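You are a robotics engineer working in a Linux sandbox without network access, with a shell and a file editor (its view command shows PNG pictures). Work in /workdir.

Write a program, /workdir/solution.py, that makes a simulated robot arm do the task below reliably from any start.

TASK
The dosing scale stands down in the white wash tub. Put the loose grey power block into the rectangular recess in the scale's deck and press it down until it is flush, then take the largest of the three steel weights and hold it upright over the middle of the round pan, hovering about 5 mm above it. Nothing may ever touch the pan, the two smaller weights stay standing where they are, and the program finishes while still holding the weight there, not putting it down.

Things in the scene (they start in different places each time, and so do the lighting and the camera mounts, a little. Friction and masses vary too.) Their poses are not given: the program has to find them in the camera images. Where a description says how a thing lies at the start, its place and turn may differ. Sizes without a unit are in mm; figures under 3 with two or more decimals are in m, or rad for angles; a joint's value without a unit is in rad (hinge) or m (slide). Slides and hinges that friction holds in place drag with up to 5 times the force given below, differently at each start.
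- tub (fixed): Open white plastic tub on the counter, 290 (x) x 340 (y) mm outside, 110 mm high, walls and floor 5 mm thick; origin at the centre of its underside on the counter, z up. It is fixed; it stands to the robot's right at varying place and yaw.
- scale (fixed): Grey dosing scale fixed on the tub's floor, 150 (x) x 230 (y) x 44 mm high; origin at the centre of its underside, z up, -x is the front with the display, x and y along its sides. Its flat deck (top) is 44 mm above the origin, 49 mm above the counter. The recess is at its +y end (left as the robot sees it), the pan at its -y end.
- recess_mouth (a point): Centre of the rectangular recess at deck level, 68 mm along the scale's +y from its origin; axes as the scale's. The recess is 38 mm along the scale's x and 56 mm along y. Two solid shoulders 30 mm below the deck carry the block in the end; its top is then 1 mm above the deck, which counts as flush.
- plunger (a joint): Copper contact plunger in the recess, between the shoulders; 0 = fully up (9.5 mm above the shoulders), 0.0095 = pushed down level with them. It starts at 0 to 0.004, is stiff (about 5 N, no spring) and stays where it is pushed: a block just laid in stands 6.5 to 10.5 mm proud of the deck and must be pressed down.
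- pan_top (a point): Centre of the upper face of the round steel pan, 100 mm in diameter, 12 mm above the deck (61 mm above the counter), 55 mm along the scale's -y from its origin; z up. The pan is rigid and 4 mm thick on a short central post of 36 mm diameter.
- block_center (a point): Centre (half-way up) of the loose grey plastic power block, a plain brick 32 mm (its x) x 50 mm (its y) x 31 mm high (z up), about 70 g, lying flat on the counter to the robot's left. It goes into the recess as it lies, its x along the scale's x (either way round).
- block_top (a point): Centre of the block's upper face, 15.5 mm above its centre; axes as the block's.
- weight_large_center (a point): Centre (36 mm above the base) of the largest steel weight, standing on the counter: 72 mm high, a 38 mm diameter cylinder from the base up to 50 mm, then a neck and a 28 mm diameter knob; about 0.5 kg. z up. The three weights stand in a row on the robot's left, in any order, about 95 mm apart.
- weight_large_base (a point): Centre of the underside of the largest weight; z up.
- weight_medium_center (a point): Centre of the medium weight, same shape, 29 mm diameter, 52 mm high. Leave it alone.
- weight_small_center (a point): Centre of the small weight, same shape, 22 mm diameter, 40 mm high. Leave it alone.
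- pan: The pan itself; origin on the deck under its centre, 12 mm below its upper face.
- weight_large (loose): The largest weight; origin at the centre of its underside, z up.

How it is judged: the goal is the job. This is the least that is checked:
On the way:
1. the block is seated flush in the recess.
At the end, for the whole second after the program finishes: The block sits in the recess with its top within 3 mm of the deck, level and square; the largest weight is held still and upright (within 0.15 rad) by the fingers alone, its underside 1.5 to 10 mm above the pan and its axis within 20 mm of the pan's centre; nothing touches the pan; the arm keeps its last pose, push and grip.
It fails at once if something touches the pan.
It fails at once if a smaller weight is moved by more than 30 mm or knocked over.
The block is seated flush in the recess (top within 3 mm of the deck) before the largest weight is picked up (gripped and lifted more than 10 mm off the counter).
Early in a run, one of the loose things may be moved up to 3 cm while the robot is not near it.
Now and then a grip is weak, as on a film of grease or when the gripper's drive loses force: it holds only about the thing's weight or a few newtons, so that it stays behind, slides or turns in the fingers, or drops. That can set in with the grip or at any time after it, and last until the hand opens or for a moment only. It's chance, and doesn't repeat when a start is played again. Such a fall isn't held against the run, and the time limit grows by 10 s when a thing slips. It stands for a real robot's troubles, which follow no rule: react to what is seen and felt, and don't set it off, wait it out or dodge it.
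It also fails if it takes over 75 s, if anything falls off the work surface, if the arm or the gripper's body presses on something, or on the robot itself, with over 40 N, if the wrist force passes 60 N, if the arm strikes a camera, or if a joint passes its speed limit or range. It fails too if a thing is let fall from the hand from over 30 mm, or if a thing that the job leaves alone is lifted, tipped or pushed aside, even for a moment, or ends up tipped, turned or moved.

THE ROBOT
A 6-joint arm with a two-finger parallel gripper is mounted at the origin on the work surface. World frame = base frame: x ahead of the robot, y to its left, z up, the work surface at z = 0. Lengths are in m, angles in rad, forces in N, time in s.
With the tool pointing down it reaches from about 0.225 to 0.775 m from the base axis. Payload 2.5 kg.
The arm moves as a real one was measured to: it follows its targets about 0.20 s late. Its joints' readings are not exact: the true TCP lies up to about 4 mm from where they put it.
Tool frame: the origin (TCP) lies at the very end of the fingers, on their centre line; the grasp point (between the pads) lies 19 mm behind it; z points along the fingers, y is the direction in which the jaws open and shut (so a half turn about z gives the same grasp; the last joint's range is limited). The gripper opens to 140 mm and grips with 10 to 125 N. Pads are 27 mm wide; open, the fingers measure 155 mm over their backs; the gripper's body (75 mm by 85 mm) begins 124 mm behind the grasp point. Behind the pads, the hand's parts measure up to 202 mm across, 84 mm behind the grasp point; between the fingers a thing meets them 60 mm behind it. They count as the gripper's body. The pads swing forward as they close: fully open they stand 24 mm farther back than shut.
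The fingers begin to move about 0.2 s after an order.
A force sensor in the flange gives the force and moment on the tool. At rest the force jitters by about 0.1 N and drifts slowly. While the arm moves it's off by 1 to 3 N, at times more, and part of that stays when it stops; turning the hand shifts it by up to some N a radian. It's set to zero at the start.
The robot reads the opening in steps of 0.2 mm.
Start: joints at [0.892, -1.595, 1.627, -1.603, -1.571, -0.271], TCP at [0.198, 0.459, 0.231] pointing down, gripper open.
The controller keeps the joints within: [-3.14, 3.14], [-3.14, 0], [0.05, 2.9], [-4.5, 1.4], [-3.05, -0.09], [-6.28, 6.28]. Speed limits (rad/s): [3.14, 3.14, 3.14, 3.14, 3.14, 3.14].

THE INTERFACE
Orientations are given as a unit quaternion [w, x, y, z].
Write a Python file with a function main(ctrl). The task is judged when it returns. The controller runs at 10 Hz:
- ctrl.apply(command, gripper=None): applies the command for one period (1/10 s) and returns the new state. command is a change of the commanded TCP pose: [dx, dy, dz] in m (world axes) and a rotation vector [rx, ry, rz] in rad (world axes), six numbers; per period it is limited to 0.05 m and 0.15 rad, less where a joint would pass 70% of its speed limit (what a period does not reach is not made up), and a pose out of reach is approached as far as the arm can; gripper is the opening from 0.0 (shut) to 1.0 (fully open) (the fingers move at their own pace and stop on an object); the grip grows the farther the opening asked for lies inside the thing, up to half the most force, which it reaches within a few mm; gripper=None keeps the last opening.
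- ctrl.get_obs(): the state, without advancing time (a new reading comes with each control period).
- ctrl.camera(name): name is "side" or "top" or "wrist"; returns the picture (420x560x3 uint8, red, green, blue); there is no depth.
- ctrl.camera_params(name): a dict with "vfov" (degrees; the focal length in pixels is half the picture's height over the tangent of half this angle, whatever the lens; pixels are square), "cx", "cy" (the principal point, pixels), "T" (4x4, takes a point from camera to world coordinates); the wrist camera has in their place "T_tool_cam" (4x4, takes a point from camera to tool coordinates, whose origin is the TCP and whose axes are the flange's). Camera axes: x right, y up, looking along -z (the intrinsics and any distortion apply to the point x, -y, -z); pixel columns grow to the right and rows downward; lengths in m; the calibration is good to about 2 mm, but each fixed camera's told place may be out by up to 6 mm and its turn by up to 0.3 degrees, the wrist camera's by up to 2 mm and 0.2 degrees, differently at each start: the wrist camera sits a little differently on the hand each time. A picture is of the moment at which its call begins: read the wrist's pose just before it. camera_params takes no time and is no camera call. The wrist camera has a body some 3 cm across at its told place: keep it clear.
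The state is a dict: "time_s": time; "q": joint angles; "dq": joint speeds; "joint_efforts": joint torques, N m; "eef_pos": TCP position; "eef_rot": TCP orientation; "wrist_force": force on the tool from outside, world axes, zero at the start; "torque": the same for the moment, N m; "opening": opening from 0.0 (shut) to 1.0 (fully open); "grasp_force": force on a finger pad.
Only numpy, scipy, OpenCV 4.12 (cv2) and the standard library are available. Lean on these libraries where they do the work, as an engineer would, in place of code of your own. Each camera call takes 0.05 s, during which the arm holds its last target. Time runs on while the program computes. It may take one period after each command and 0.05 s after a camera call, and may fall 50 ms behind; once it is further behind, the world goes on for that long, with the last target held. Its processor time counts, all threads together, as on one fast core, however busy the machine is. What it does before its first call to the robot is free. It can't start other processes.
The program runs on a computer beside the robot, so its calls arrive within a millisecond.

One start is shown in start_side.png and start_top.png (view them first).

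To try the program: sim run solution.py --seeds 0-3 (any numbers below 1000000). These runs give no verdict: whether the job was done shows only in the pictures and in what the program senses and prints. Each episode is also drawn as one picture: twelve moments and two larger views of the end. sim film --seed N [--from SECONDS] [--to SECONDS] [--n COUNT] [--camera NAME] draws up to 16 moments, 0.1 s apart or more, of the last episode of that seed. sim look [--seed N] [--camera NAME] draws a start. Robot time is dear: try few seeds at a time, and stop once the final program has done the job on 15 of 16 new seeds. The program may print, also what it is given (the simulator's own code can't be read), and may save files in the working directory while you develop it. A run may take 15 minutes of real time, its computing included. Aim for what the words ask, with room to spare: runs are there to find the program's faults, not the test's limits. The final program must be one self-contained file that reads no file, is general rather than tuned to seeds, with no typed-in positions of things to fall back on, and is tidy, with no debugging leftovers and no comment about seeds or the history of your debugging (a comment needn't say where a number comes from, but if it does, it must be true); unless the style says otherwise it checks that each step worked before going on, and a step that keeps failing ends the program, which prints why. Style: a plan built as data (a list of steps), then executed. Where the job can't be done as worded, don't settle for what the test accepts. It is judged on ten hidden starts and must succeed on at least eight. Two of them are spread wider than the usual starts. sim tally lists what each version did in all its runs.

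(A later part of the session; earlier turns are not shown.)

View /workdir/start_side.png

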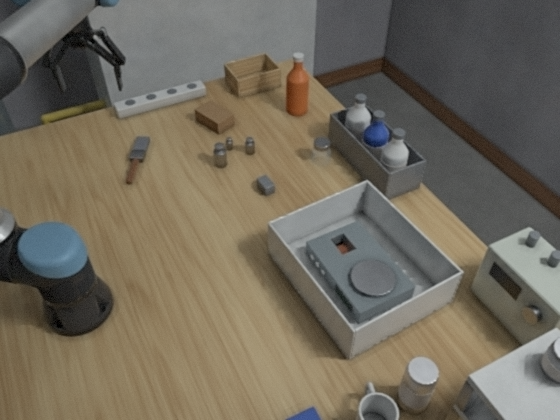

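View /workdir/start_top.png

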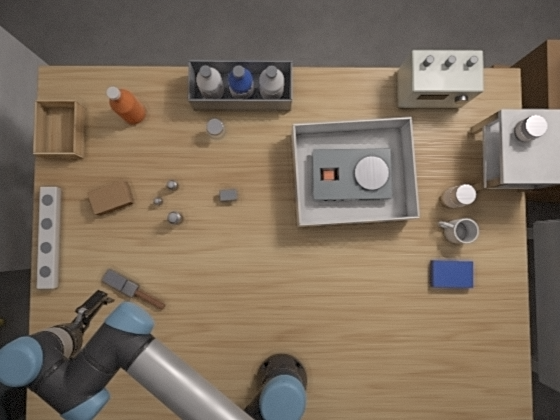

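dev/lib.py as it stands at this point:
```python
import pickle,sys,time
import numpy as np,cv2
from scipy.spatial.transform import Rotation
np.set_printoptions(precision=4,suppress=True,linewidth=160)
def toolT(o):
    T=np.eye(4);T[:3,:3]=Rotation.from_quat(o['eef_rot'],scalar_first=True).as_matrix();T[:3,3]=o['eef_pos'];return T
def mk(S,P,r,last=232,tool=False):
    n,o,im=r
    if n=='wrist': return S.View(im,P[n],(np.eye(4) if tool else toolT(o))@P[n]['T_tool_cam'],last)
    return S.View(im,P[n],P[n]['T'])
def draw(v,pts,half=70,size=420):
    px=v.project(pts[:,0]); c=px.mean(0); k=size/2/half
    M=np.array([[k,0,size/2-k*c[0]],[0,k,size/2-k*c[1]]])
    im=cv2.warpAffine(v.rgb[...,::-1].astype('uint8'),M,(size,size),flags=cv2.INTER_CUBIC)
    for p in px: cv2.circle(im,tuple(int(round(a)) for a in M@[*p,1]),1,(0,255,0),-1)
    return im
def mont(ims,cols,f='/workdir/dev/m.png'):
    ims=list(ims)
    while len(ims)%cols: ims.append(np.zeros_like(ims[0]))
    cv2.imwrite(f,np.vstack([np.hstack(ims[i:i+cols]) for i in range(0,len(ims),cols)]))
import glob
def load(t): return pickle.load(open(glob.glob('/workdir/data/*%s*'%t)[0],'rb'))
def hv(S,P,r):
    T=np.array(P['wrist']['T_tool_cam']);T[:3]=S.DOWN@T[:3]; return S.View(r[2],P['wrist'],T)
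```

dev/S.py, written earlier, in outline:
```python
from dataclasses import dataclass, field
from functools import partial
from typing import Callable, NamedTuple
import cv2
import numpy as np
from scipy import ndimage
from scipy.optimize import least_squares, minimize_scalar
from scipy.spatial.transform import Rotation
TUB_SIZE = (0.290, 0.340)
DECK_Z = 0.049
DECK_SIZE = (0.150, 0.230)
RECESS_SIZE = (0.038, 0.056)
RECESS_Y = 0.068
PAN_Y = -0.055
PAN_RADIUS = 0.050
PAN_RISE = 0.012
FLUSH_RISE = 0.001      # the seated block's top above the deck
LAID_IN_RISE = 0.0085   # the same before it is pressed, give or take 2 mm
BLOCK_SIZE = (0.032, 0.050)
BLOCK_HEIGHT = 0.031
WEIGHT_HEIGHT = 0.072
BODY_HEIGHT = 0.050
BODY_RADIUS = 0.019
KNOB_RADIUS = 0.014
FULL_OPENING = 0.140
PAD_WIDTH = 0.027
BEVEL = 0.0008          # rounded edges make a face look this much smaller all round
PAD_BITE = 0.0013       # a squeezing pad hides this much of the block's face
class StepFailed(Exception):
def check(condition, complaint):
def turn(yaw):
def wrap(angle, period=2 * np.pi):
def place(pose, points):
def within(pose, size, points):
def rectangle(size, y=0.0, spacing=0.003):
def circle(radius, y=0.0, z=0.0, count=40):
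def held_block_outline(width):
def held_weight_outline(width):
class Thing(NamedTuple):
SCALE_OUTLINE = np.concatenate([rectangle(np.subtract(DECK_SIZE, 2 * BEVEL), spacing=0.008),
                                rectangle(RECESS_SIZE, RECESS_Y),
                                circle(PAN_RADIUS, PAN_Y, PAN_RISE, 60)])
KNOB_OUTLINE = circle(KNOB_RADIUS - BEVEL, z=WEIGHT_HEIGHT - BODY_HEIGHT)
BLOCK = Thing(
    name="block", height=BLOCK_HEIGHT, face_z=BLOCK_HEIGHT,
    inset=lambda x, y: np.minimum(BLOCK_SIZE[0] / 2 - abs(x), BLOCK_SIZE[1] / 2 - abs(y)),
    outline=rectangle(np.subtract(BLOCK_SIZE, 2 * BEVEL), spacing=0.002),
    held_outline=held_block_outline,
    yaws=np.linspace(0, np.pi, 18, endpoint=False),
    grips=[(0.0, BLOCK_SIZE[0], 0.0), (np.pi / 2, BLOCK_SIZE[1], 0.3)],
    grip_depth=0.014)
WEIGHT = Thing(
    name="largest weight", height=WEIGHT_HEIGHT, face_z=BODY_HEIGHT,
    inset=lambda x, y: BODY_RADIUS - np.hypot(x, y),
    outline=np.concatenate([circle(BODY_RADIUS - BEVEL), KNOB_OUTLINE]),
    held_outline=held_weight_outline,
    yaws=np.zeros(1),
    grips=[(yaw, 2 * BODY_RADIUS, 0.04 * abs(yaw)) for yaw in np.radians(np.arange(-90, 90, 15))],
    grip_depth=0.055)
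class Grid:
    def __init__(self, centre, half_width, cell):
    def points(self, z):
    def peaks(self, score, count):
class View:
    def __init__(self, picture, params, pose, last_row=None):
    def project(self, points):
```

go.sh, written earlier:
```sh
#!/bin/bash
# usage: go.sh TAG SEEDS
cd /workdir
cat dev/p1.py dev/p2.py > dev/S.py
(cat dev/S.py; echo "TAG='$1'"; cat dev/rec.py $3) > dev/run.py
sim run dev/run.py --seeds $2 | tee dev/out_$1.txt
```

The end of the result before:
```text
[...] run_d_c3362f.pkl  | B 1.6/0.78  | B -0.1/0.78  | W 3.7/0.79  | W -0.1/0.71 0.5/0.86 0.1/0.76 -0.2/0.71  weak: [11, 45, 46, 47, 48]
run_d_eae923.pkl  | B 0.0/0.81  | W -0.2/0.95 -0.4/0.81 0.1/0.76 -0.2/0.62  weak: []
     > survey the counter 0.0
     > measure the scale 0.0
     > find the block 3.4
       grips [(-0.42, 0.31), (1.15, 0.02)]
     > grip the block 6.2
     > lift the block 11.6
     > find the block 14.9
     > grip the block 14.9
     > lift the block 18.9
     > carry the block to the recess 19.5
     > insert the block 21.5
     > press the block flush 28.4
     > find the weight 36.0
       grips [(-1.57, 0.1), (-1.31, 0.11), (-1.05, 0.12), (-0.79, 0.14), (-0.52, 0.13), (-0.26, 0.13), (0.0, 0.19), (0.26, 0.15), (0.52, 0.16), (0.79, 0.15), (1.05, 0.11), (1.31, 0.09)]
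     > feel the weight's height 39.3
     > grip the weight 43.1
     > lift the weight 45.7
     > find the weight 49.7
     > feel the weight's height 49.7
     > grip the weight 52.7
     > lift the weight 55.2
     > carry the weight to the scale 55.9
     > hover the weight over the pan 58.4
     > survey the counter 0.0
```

```bash
cd /workdir/dev; cat > inj_base.py <<'E'
def _once(name, pre):
    i=[s.name for s in PLAN].index(name); act=PLAN[i].action; st={'n':0}
    def f(job):
        st['n']+=1
        if st['n']==1: print('INJECT',name); pre(job,act)
        else: act(job)
    PLAN[i]=PLAN[i]._replace(action=f)
def _drop(job):
    a=job.arm; a.settle()
    for i in range(4): a.ctrl.apply(np.zeros(6),0.4)
    for i in range(3): a.ctrl.apply([0,0,.006,0,0,0],0.4); a.target[2]+=.006
    for i in range(8): a.step()
def drop_counter(job,act): job.arm.move_to_height(job.arm.target[2]+.012); _drop(job)
def drop_recess(job,act): job.arm.move_to_height(job.scale[2]+job.hang+.003); _drop(job)
def drop_deck(job,act):
    p=job.on_scale(0.047,0.055,job.scale[2]+job.hang+.012); p[3]+=.4; job.arm.travel(p); _drop(job)
def miss(job,act): job.arm.move(job.arm.target+[.006,0,0,0]); act(job)
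def alarm(job,act): act(job); raise StepFailed('injected')
E
(cat inj_base.py; echo "_once('carry the block to the recess',drop_counter);_once('hover the weight over the pan',alarm)") > i1.py
(cat inj_base.py; echo "_once('insert the block',drop_recess)") > i2.py
(cat inj_base.py; echo "_once('insert the block',drop_deck)") > i3.py
(cat inj_base.py; echo "_once('insert the block',miss)") > i4.py
for k in 1 2 3 4; do ./go.sh i$k $((15+k)) dev/i$k.py | grep -v -e grips -e 'gap 0' -e 'counter 0' -e printed -e '\[(' ; done
```

```text
seed 16: stopped at 75.00 s: out of time (75.0 s, 0.3 s of it while the program computed)
  peaks (forces smoothed over 0.04 s; joint_speed as a share of its limit): {'wrist_N': 34.61, 'joint_speed': 0.45}
    REC run_i1_edfb43
       scale [ 0.4922 -0.2644  0.049   0.0223] 0.8557692307692307
     > measure the scale 0.0
       scale [ 0.4988 -0.261   0.0557  0.0271] 0.8072289156626506
     > find the block 3.8
       cand 0.88 [0.5258 0.1218 0.0371 2.8979] 0.89
     > grip the block 6.5
       before [  -0.1143    0.8021   -8.0611 3141.5927] 1.0
       held [-0.1027  1.1737 13.5429  0.    ] 0.984375
     > lift the block 9.8
       hold [0.0672 0.3379 0.     0.    ] 0.92 62 0.028457000000000007
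     > carry the block to the recess 10.5
    INJECT carry the block to the recess
    12.3 s: could not carry the block to the recess: the thing slipped out of the fingers
     > find the block 12.9
       cand 0.89 [0.5392 0.12   0.0366 2.9134] 0.98
     > grip the block 15.2
       before [  -0.0554    0.5569   -8.0706 3141.5927] 0.9848484848484849
       held [-0.0808  0.6552 13.5146  0.    ] 0.96875
     > lift the block 18.4
       hold [ 0.0415 -0.0029  0.      0.    ] 0.98 62 0.028457000000000007
     > carry the block to the recess 19.1
     > insert the block 21.1
       contact -0.004292564263823982 0.017485352310865773
     > press the block flush 28.1
       proud 0.0007046448400703231 deck -0.004224304815572517
     > find the weight 35.5
       cand 0.85 [0.5548 0.3409 0.0546 0.    ] 0.97
     > feel the weight's height 39.2
       knob 0.07457238817870367 -0.001347328982321469
     > grip the weight 44.0
       before [  -1.969    -1.5273  -29.9594 1308.9969] 0.825
       held [-0.1133  0.0263 32.5568  0.    ] 0.8888888888888888
     > lift the weight 46.9
       hold [-0.0354  0.0025  0.      0.    ] 0.86 62 0.035024
     > carry the weight to the scale 47.5
       hold [0.1448 0.2261 0.     0.    ] 0.78 62 0.035024
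     > hover the weight over the pan 50.7
    INJECT hover the weight over the pan
       hold [-0.265   0.4516  0.      0.    ] 0.79 62 0.035024
       hold [-0.1046  0.3659  0.      0.    ] 0.71 62 0.035024
    54.5 s: could not hover the weight over the pan: injected
     > find the weight 62.1
     > feel the weight's height 62.1
       knob 0.12388407839075452 -0.0006202958631836702
     > grip the weight 65.2
       before [  -0.5906    0.0789  -29.9699 1308.9969] 0.75
       held [-0.1211 -0.4439 32.5806  0.    ] 0.6825396825396826
     > lift the weight 67.8
       hold [0.3922 0.655  0.     0.    ] 0.7 62 0.035024
     > carry the weight to the scale 68.5
       hold [0.0899 1.2594 0.     0.    ] 0.68 62 0.035024
    69.0 s: could not carry the weight to the scale: the largest weight has slid or turned in the fingers
seed 16 drawn, picture: /workdir/pics/film_28_16.png
1 run
seed 17: ran (66.7 s, 4.4 s of it while the program computed)
  peaks (forces smoothed over 0.04 s; joint_speed as a share of its limit): {'wrist_N': 9.62, 'joint_speed': 0.42}
    REC run_i2_e0a15a
       scale [ 0.5355 -0.1967  0.049  -0.013 ] 0.8798076923076923
     > measure the scale 0.0
       scale [ 0.5443 -0.2051  0.0548 -0.0252] 0.7974683544303798
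     > find the block 3.6
       cand 0.87 [0.3965 0.2306 0.0373 2.6942] 0.79
     > grip the block 6.7
       before [  -0.3984   -0.6348   -8.0751 3141.5927] 1.0
       held [ 0.8464 -0.3413 13.5574  0.    ] 0.8125
     > lift the block 9.9
       hold [-0.0906  0.3053  0.      0.    ] 0.81 62 0.028457000000000007
     > carry the block to the recess 10.5
     > insert the block 12.8
    INJECT insert the block
    15.1 s: could not insert the block: the thing slipped out of the fingers
     > find the block 15.6
       on scale [ 0.5464 -0.1371  0.0811 -0.0086] 0.08578564814356782 0.64
       on scale [ 0.5446 -0.1356  0.0679 -0.0092] 0.06328564814356782 0.7
       on scale [ 0.5464 -0.1371  0.0807 -0.0106] 0.08578564814356782 0.53
       on scale [ 0.5446 -0.1356  0.0682 -0.0129] 0.06328564814356782 0.7
    20.7 s: could not find the block: the block is not to be found where it can be gripped
     > find the block 22.6
       cand 0.44 [ 0.7033  0.2214  0.0585 -0.0076] 0.39
       cand 0.11 [ 0.5896  0.3208  0.0209 -0.0372] 0.55
       cand 0.44 [ 0.7043  0.2213  0.0536 -0.0187] 0.32
       cand 0.11 [ 0.5898  0.3211  0.0214 -0.0383] 0.54
       cand 0.45 [0.2736 0.4111 0.0366 0.9954] 0.52
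       cand 0.41 [0.308  0.4637 0.017  2.5551] 0.5
       cand 0.45 [0.2736 0.4111 0.0366 0.9982] 0.52
       cand 0.41 [0.308  0.4638 0.0167 2.5603] 0.49
       cand 0.45 [0.4855 0.3694 0.0371 1.43  ] 0.45
       cand 0.31 [0.5495 0.3285 0.0071 1.5742] 0.51
       cand 0.45 [0.485  0.3683 0.0394 1.5424] 0.41
       cand 0.31 [0.5497 0.3243 0.0076 1.5108] 0.48
       cand 0.34 [ 0.4397 -0.2588 -0.3955  1.5354] 0.19
       cand 0.34 [0.6249 1.1093 0.0517 1.5489] 0.18
       cand 0.34 [ 0.4241 -0.2755 -0.4416  1.5175] 0.2
       cand 0.34 [ 0.5985 -0.0127  0.0512  1.5293] 0.18
    43.8 s: could not find the block: the block is not to be found where it can be gripped
     > find the block 44.0
       cand 0.44 [ 0.7038  0.2211  0.0491 -0.0314] 0.35
       cand 0.11 [0.6015 0.3273 0.0273 1.5504] 0.45
       cand 0.44 [ 0.7036  0.2212  0.052  -0.0426] 0.36
       cand 0.11 [ 0.59    0.3211  0.022  -0.0401] 0.51
       cand 0.45 [0.2736 0.4111 0.036  0.9948] 0.48
       cand 0.41 [0.3079 0.4637 0.0169 2.565 ] 0.5
       cand 0.45 [0.2736 0.411  0.0355 1.0009] 0.51
       cand 0.4 [0.3082 0.4639 0.0157 2.563 ] 0.51
       cand 0.44 [0.4843 0.3682 0.0404 1.571 ] 0.46
       cand 0.3 [0.5478 0.3306 0.0214 1.6252] 0.41
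       cand 0.44 [0.4843 0.3682 0.0415 1.5659] 0.43
       cand 0.3 [0.5463 0.3313 0.0265 1.6278] 0.43
       cand 0.34 [ 0.6861 -0.0345  0.3097  1.5666] 0.0
       cand 0.34 [ 0.6661 -0.1423  0.0283  1.5098] 0.33
       cand 0.34 [ 0.6708 -0.08    0.2652  1.5508] 0.48
       cand 0.34 [ 0.5981 -0.6361  0.0586  1.5385] 0.0
    65.2 s: could not find the block: the block is not to be found where it can be gripped
    Giving up: could not find the block in 3 tries.
seed 17 drawn, picture: /workdir/pics/film_29_17.png
1 run
seed 18: ran (47.38 s, 6.03 s of it while the program computed)
  peaks (forces smoothed over 0.04 s; joint_speed as a share of its limit): {'wrist_N': 57.7, 'joint_speed': 0.44}
    REC run_i3_4ac0a9
       scale [ 0.5288 -0.1578  0.049  -0.1384] 0.9038461538461539
     > measure the scale 0.0
       scale [ 0.5314 -0.1643  0.0523 -0.1437] 0.8198757763975155
     > find the block 3.3
       cand 0.92 [0.4988 0.2504 0.0376 0.3877] 0.84
     > grip the block 6.3
       before [  -0.7478   -1.2213   -8.0304 1570.7963] 0.8636363636363636
       held [ 0.15   -0.7833 13.4066  0.    ] 0.78125
     > lift the block 10.3
       hold [ 0.3129 -0.3641  0.      0.    ] 0.89 62 0.04636700000000001
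     > carry the block to the recess 11.0
       scale [ 0.5301 -0.1626  0.0547 -0.1511] 0.8028846153846154
     > insert the block 14.6
    INJECT insert the block
    17.4 s: could not insert the block: the thing slipped out of the fingers
     > find the block 17.8
       on scale [ 0.5477 -0.0988  0.0841 -0.1353] 0.08573724059170923 0.8
     > grip the block 20.7
       before [-4.3248  6.6897 -8.0425  0.    ] 0.6818181818181818
    26.4 s: could not grip the block: a finger met something on the way down
     > find the block 26.9
       on scale [ 0.5435 -0.0974  0.0847 -0.1425] 0.08573724059170923 0.79
     > grip the block 29.1
       before [    0.4474     6.8989    -8.0359 -1570.7963] 0.7727272727272727
    35.4 s: could not grip the block: the fingers closed to 10 mm
     > find the block 36.0
       on scale [ 0.5429 -0.0969  0.0841 -0.1242] 0.08573724059170923 0.73
     > grip the block 39.1
       before [    0.1397     8.2139    -8.087  -1570.7963] 0.7424242424242424
    45.5 s: could not grip the block: the fingers closed to 10 mm
    Giving up: could not grip the block in 3 tries.
seed 18 drawn, picture: /workdir/pics/film_30_18.png
1 run
seed 19: ran (72.69 s, 0.49 s of it while the program computed)
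  peaks (forces smoothed over 0.04 s; joint_speed as a share of its limit): {'wrist_N': 35.54, 'joint_speed': 0.44}
    REC run_i4_e02c84
       scale [ 0.4504 -0.187   0.049  -0.1616] 0.9567307692307693
     > measure the scale 0.0
       scale [ 0.4462 -0.1943  0.0543 -0.1649] 0.9182389937106918
     > find the block 3.6
       cand 0.48 [0.3507 0.5206 0.0171 2.8073] 0.5
       cand 0.47 [0.3332 0.468  0.0198 2.8352] 0.48
       cand 0.47 [0.3507 0.5206 0.0167 2.8112] 0.5
       cand 0.47 [0.3331 0.4678 0.0193 2.8378] 0.48
       cand 0.47 [0.3508 0.521  0.0171 2.8098] 0.5
       cand 0.45 [0.3328 0.4681 0.0183 2.833 ] 0.46
       cand 0.47 [0.3508 0.521  0.0172 2.811 ] 0.5
       cand 0.45 [0.3328 0.4681 0.018  2.8414] 0.48
       cand 0.45 [0.7218 0.1945 0.0438 0.0017] 0.35
       cand 0.05 [0.8437 0.129  0.0236 0.0783] 0.42
       cand 0.45 [ 0.7222  0.1945  0.045  -0.0053] 0.36
       cand 0.05 [0.8464 0.1272 0.0151 0.0476] 0.42
       cand 0.9 [0.4718 0.1219 0.0382 0.0091] 0.98
     > grip the block 18.6
       before [ 0.3268  0.2774 -8.0671  0.    ] 0.9848484848484849
       held [-0.8914  0.4933 13.5489  0.    ] 0.9375
     > lift the block 21.9
       hold [-0.0295 -0.1531  0.      0.    ] 0.97 62 0.028457000000000007
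     > carry the block to the recess 22.5
     > insert the block 24.5
    INJECT insert the block
       contact 0.014398585423921618 0.01745108229759231
    27.4 s: could not insert the block: the block did not go into the recess
     > find the block 33.8
     > grip the block 33.8
       before [ 0.0008  0.2941 -8.0852  0.    ] 1.0
       held [-0.9248  0.2563 13.5472  0.    ] 0.96875
     > lift the block 35.8
       hold [0.0111 0.1423 0.     0.    ] 1.0 62 0.028457000000000007
     > carry the block to the recess 36.4
       scale [ 0.4462 -0.1946  0.0541 -0.1651] 0.896969696969697
     > insert the block 40.0
       contact -0.003021036739052907 0.01745280599008254
     > press the block flush 46.7
       proud 0.0007277152538769927 deck -0.002900059521033019
     > find the weight 53.7
       cand 0.81 [0.5815 0.3466 0.0552 0.    ] 0.93
     > feel the weight's height 57.3
       knob 0.07477070280239431 -0.0006336081895101306
     > grip the weight 61.3
       before [ -1.2293   0.1988 -29.9352 785.3982] 0.875
       held [-1.1731  0.3346 32.6079  0.    ] 0.7619047619047619
     > lift the weight 63.8
       hold [ 0.0612 -0.4127  0.      0.    ] 0.79 62 0.035024
     > carry the weight to the scale 64.5
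       hold [0.3294 0.3123 0.     0.    ] 0.79 62 0.035024
     > hover the weight over the pan 67.5
       hold [0.2191 0.156  0.     0.    ] 0.84 62 0.035024
       hold [0.3865 0.0274 0.     0.    ] 0.86 62 0.035024
    Done at 71.3 s: the block is flush and the weight hovers over the pan.
seed 19 drawn, picture: /workdir/pics/film_31_19.png
1 run
```

```bash
cd /workdir/dev; grep '\[(' out_i4.txt | head -2; cat > t7.py <<'E'
from lib import *
import S
ims=[]
P,rec,log=load('e02c84'); v=mk(S,P,rec[0]); ims.append(draw(v,S.place(np.array([.4718,.1219,.031,0]),S.BLOCK.outline),50))
g=S.Grid((.4718,.1219),.15,.0025); ims.append(cv2.resize(cv2.cvtColor((v.greyness(g,.031)[::-1,::-1]*255).astype('uint8'),8),(420,420)))
P,rec,log=load('e0a15a'); print([(i,round(r[1]['time_s'],1)) for i,r in enumerate(rec)][:12])
for i in (7,8): ims.append(draw(mk(S,P,rec[i]),S.place(np.array([0.5446,-0.1356,0.0679,-0.0092]),S.BLOCK.outline),60))
P,rec,log=load('4ac0a9'); print([(i,round(r[1]['time_s'],1)) for i,r in enumerate(rec)])
for i in (8,9,10,13): ims.append(draw(mk(S,P,rec[i]),S.place(np.array([0.5477,-0.0988,0.0841,-0.1353]),S.BLOCK.outline),80))
P,rec,log=load('edfb43')
for i in (-7,-3,-2,-1): ims.append(draw(hv(S,P,rec[i]),S.place(np.array([0,0,.0325,0]),S.held_weight_outline(.038)),50))
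mont(ims,4)
E
python3 t7.py
```

View /workdir/dev/m.png

```text
       block [(0.67, array([0.83 , 0.525])), (0.61, array([0.358, 0.515])), (0.6, array([0.34 , 0.468])), (0.58, array([0.73 , 0.205]))]
       largest weight [(0.62, array([0.612, 0.35 ])), (0.58, array([0.82 , 0.518])), (0.56, array([0.36 , 0.515])), (0.54, array([0.34 , 0.455]))]
[(0, 0.0), (1, 3.6), (2, 5.6), (3, 6.7), (4, 8.6), (5, 9.9), (6, 10.5), (7, 16.8), (8, 17.8), (9, 20.7), (10, 26.5), (11, 29.4)]
[(0, 0.0), (1, 3.3), (2, 5.3), (3, 6.3), (4, 9.1), (5, 10.3), (6, 11.0), (7, 13.7), (8, 19.7), (9, 20.7), (10, 25.0), (11, 28.1), (12, 29.1), (13, 33.5), (14, 38.0), (15, 39.1), (16, 43.5)]
```

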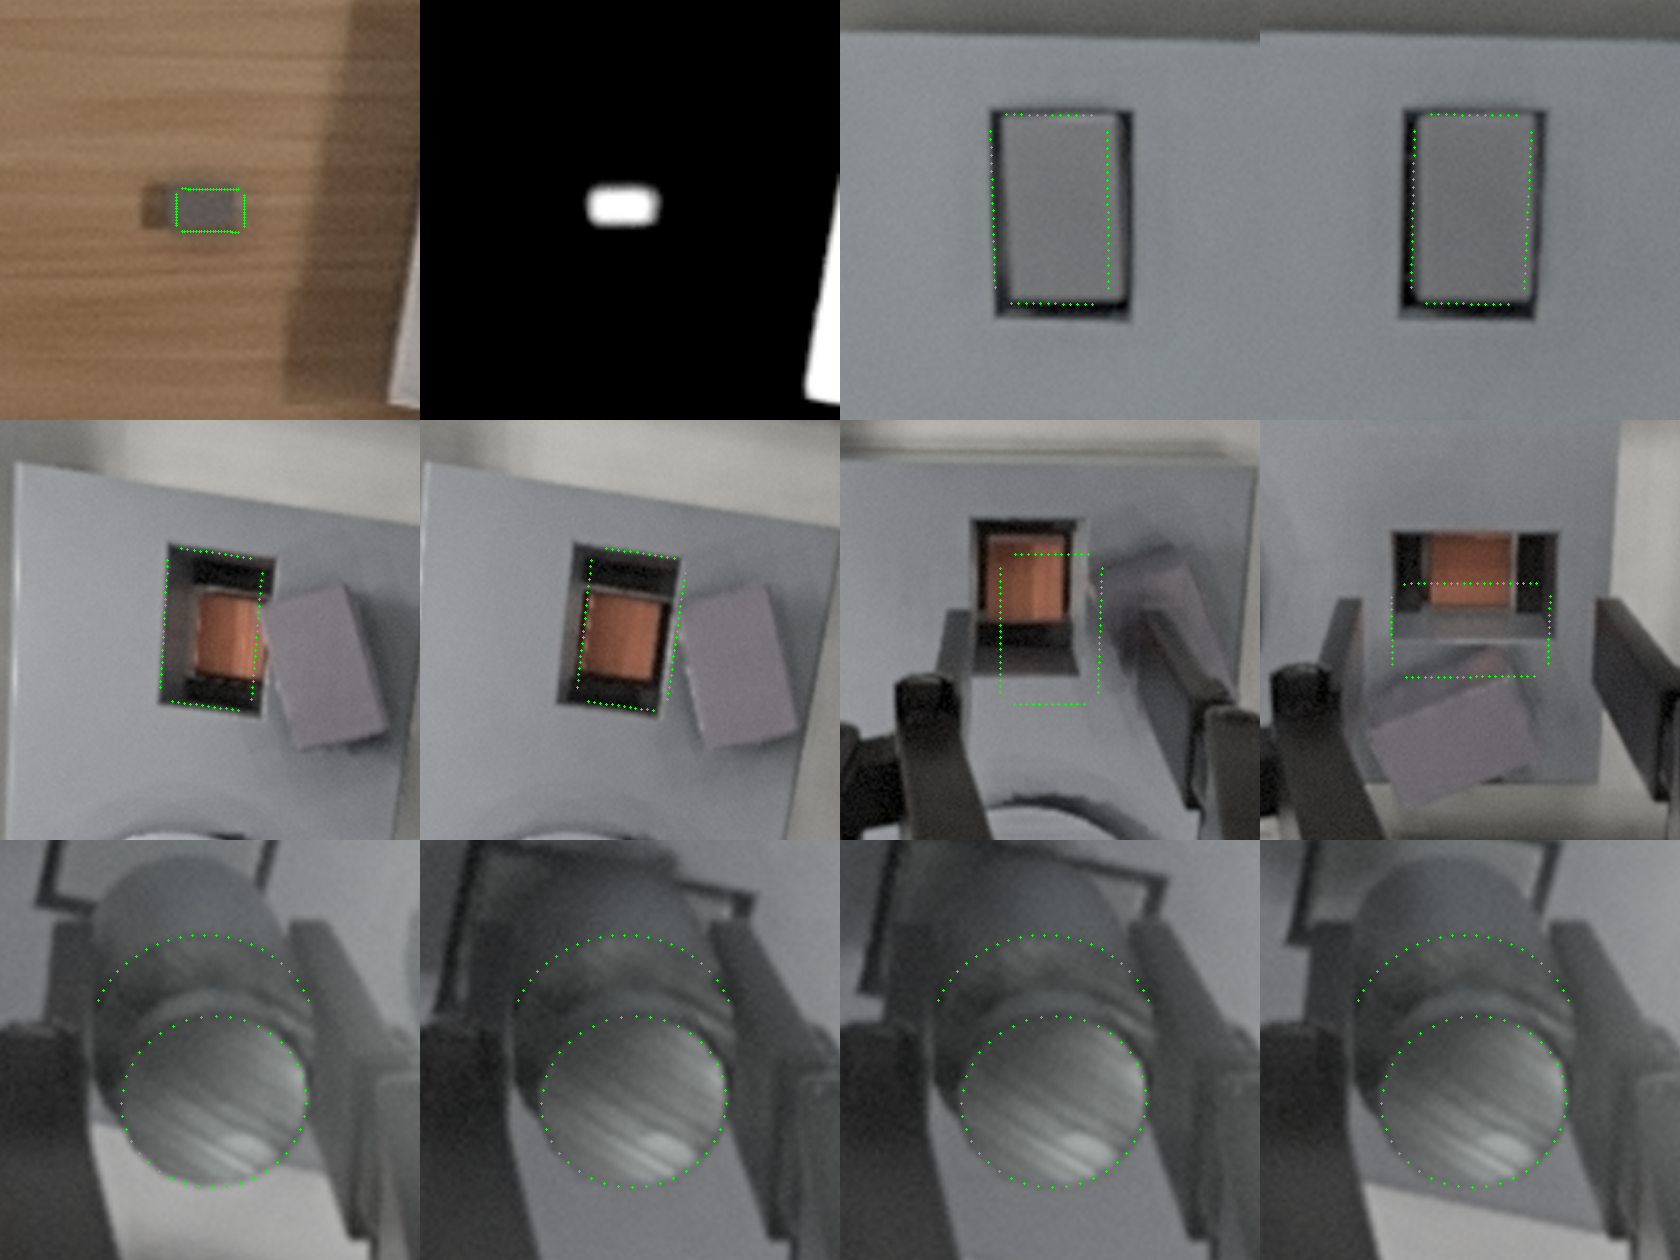

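```bash
cd /workdir/dev; cat > t8.py <<'E'
from lib import *
import S
def tex(v,s1,s2):
    l=np.log(v.light+20); return cv2.GaussianBlur(l,(0,0),s1)-cv2.GaussianBlur(l,(0,0),s2)
def track(ref,v,pose,o,s1,s2,grow):
    px=ref.project(S.place(pose,o[:,0])); mask=np.zeros(ref.light.shape,np.uint8); cv2.fillConvexPoly(mask,cv2.convexHull(np.round(px).astype(np.int32)),1)
    if grow>0: mask=cv2.dilate(mask,np.ones((2*grow+1,)*2))
    if grow<0: mask=cv2.erode(mask,np.ones((-2*grow+1,)*2))
    x,y,w,h=cv2.boundingRect(mask); R=20
    a,b=np.tanh(tex(ref,s1,s2)/.04),np.tanh(tex(v,s1,s2)/.04)
    m=cv2.matchTemplate(b[y-R:y+h+R,x-1:x+w+1],a[y:y+h,x:x+w],cv2.TM_CCOEFF_NORMED,mask=mask[y:y+h,x:x+w]).max(1)
    k=np.clip(m.argmax(),1,2*R-1); d=k-R+.5*(m[k-1]-m[k+1])/(m[k-1]-2*m[k]+m[k+1])
    return -d,m[k]
for f in sorted(glob.glob('../data/run_[abcdi]*')):
    P,rec,log=pickle.load(open(f,'rb')); print(f[8:],end=' ')
    ref=None
    for r in rec:
        if r[0]!='wrist' or r[1]['grasp_force']<8 : ref=None; continue
        g=r[1]['opening']*140
        if 33<g<38: o,z=S.held_weight_outline(.038),.0325
        else: o,z=S.held_block_outline(.032 if g<33 else .05),.0135
        if z<.02 and r[1]['eef_pos'][2]>.045: continue
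        class a:pass
        v=hv(S,P,r);a.hand_view=lambda:v;a.camera_in_hand=v.pose
        if ref is None: ref=v;pose,q=S.look_in_hand(a,o,[0,0,z,0],[]); print(' |','W' if z>.02 else 'B',end=' ')
        else: print('%.1f/%.2f'%track(ref,v,pose,o,.7,2.5,int(sys.argv[1])),end=' ')
    print()
E
python3 t8.py 0
cat > t9.py <<'E'
from lib import *
import S,re,itertools
cases=[]
for o in glob.glob('out_[bcdi]*.txt'):
    for blk in open(o).read().split('REC ')[1:]:
        n=blk.split()[0]; tr={}
        for m in re.finditer(r'cand ([\d.]+) \[\s*(\S+)\s+(\S+)\s+(\S+)\s+(\S+)\s*\]',blk):
            s,x,y,z,_=[float(a) for a in m.groups()]
            if s>.7: tr.setdefault('b' if z<.045 else 'w',np.array([x,y]))
        P,rec,log=load(n); v=mk(S,P,rec[0]); g=S.Grid((.48,.2),.35,.0025)
        cases.append((n,tr,g,{'b':v.greyness(g,.031),'w':v.greyness(g,.05)}))
off=S.Grid((0,0),.045,.0025).points(0.)
for key,th in (('b',S.BLOCK),('w',S.WEIGHT)):
  for sh,r0,r1,k in ((0,.001,.007,1),(.001,.001,.007,2),(.002,.001,.007,2),(.002,.002,.009,2),(.002,.003,.01,3),(.001,.003,.01,3),(.003,.002,.009,2),(0,.003,.01,3),(.001,.004,.012,4)):
    Ks=[]
    for yaw in th.yaws:
        l=off@S.turn(yaw); i=th.inset(l[...,0],l[...,1]); face=i>sh;bo=face&(i<sh+.005);ring=(i<-r0)&(i>-r1)
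        Ks.append((face/face.sum()+bo/bo.sum())/2-k*ring/ring.sum())
    mar=[]
    for n,tr,g,gr in cases:
        if key not in tr: continue
        sc=np.max([cv2.filter2D(gr[key],-1,K) for K in Ks],0); d=np.hypot(g.x-tr[key][0],g.y-tr[key][1]); ok=np.hypot(g.x,g.y)<.8
        if key=='w' and 'b' in tr: ok&=np.hypot(g.x-tr['b'][0],g.y-tr['b'][1])>.045
        mar.append((sc[d<.04].max()-sc[(d>=.04)&ok].max(),sc[d<.04].max()))
    mar=np.array(mar);print(key,sh,r0,r1,k,np.sort(mar[:,0])[:5].round(2),np.median(mar[:,0]).round(2),'min score',mar[:,1].min().round(2))
E
python3 t9.py
```

```text
run_a_3ca099.pkl 
run_a_7c882f.pkl 
run_a_e42cea.pkl  | B 0.1/0.91  | W 7.6/0.48 
run_b_199bef.pkl  | B 0.0/0.93  | W 0.0/0.91 0.1/0.68 0.1/0.68 0.1/0.71 0.1/0.71 
run_b_461d36.pkl  | B -0.0/0.74  | B -0.0/0.89  | W 0.0/0.96 -0.1/0.70 -0.1/0.65 -0.2/0.65 -0.2/0.65 
run_c_1c0b46.pkl  | B 0.1/0.90  | W 0.1/0.97 0.6/0.71 0.4/0.69 0.4/0.69 
run_c_2235a1.pkl  | B 0.1/0.87  | W 0.1/0.95 0.9/0.54 0.1/0.63 -0.0/0.71 
run_c_73444d.pkl  | B -0.0/0.93  | W 0.0/0.97 0.2/0.74 0.1/0.71 0.0/0.70 
run_c_b6cd23.pkl  | B 0.1/0.81  | W 0.0/0.98 -0.4/0.61 -0.3/0.51 -0.2/0.53 
run_c_bcb79b.pkl  | B 0.0/0.87  | W 0.1/0.95 0.3/0.63 0.3/0.61 0.4/0.62 
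run_c_e6b483.pkl  | B -0.0/0.86  | W 6.1/0.55  | W 0.0/0.98 0.3/0.58 0.2/0.58 0.2/0.58 
run_d_42626d.pkl  | B -0.0/0.94  | W 5.6/0.55  | W 0.0/0.97 -0.2/0.64 -0.2/0.66 -0.1/0.70 
run_d_4c048f.pkl  | B -0.3/0.93  | W 0.0/0.96 0.2/0.79 0.2/0.72 0.4/0.68 
run_d_8784f2.pkl  | B 0.0/0.90  | W 0.1/0.97 0.7/0.76 0.6/0.76 0.6/0.76 
run_d_95c0b0.pkl  | B 0.1/0.93  | W 0.0/0.98 -0.2/0.70 -0.1/0.69 -0.2/0.58 
run_d_96341a.pkl  | B 0.0/0.92  | W 0.0/0.97 0.1/0.74 -0.0/0.72 -0.1/0.70 
run_d_a1225e.pkl  | B -0.1/0.86  | W 0.1/0.94 -0.2/0.63 -0.9/0.52 -0.7/0.46 
run_d_c3362f.pkl  | B 0.8/0.85  | B -0.0/0.95  | W 5.7/0.53  | W -0.0/0.99 -0.0/0.82 -0.1/0.84 -0.1/0.85 
run_d_eae923.pkl  | B 0.1/0.91  | W 0.0/0.97 -0.1/0.60 -0.1/0.54 -0.1/0.58 
run_i1_edfb43.pkl  | B -0.3/0.93  | B -0.1/0.94  | W 0.0/0.97 -0.0/0.69 -0.2/0.60 -0.2/0.59  | W -0.0/0.95 -0.0/0.92 
run_i2_e0a15a.pkl  | B -0.0/0.82 
run_i3_4ac0a9.pkl  | B -0.0/0.95 
run_i4_e02c84.pkl  | B 0.0/0.93  | B 0.0/0.93  | W -0.0/0.98 -0.3/0.73 -0.2/0.75 -0.2/0.74 
b 0 0.001 0.007 1 [-0.05  0.08  0.08  0.09  0.09] 0.14 min score 0.56
b 0.001 0.001 0.007 2 [0.15 0.16 0.17 0.18 0.2 ] 0.21 min score 0.61
b 0.002 0.001 0.007 2 [0.17 0.17 0.17 0.17 0.19] 0.22 min score 0.7
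b 0.002 0.002 0.009 2 [0.19 0.22 0.23 0.23 0.24] 0.26 min score 0.72
b 0.002 0.003 0.01 3 [0.2  0.21 0.22 0.24 0.24] 0.27 min score 0.74
b 0.001 0.003 0.01 3 [0.17 0.19 0.2  0.22 0.23] 0.27 min score 0.65
b 0.003 0.002 0.009 2 [0.19 0.21 0.22 0.22 0.22] 0.24 min score 0.78
b 0 0.003 0.01 3 [0.14 0.15 0.16 0.22 0.22] 0.25 min score 0.58
b 0.001 0.004 0.012 4 [0.16 0.18 0.19 0.22 0.23] 0.27 min score 0.65
w 0 0.001 0.007 1 [0.04 0.06 0.09 0.11 0.13] 0.17 min score 0.55
w 0.001 0.001 0.007 2 [0.18 0.23 0.27 0.29 0.3 ] 0.34 min score 0.54
w 0.002 0.001 0.007 2 [0.2  0.24 0.3  0.31 0.33] 0.37 min score 0.63
w 0.002 0.002 0.009 2 [0.31 0.33 0.37 0.38 0.39] 0.41 min score 0.72
w 0.002 0.003 0.01 3 [0.31 0.33 0.36 0.39 0.39] 0.43 min score 0.71
w 0.001 0.003 0.01 3 [0.26 0.29 0.32 0.35 0.35] 0.39 min score 0.6
w 0.003 0.002 0.009 2 [0.32 0.34 0.36 0.38 0.39] 0.42 min score 0.79
w 0 0.003 0.01 3 [0.24 0.26 0.3  0.31 0.31] 0.36 min score 0.54
w 0.001 0.004 0.012 4 [0.3  0.3  0.34 0.35 0.36] 0.4 min score 0.62
```

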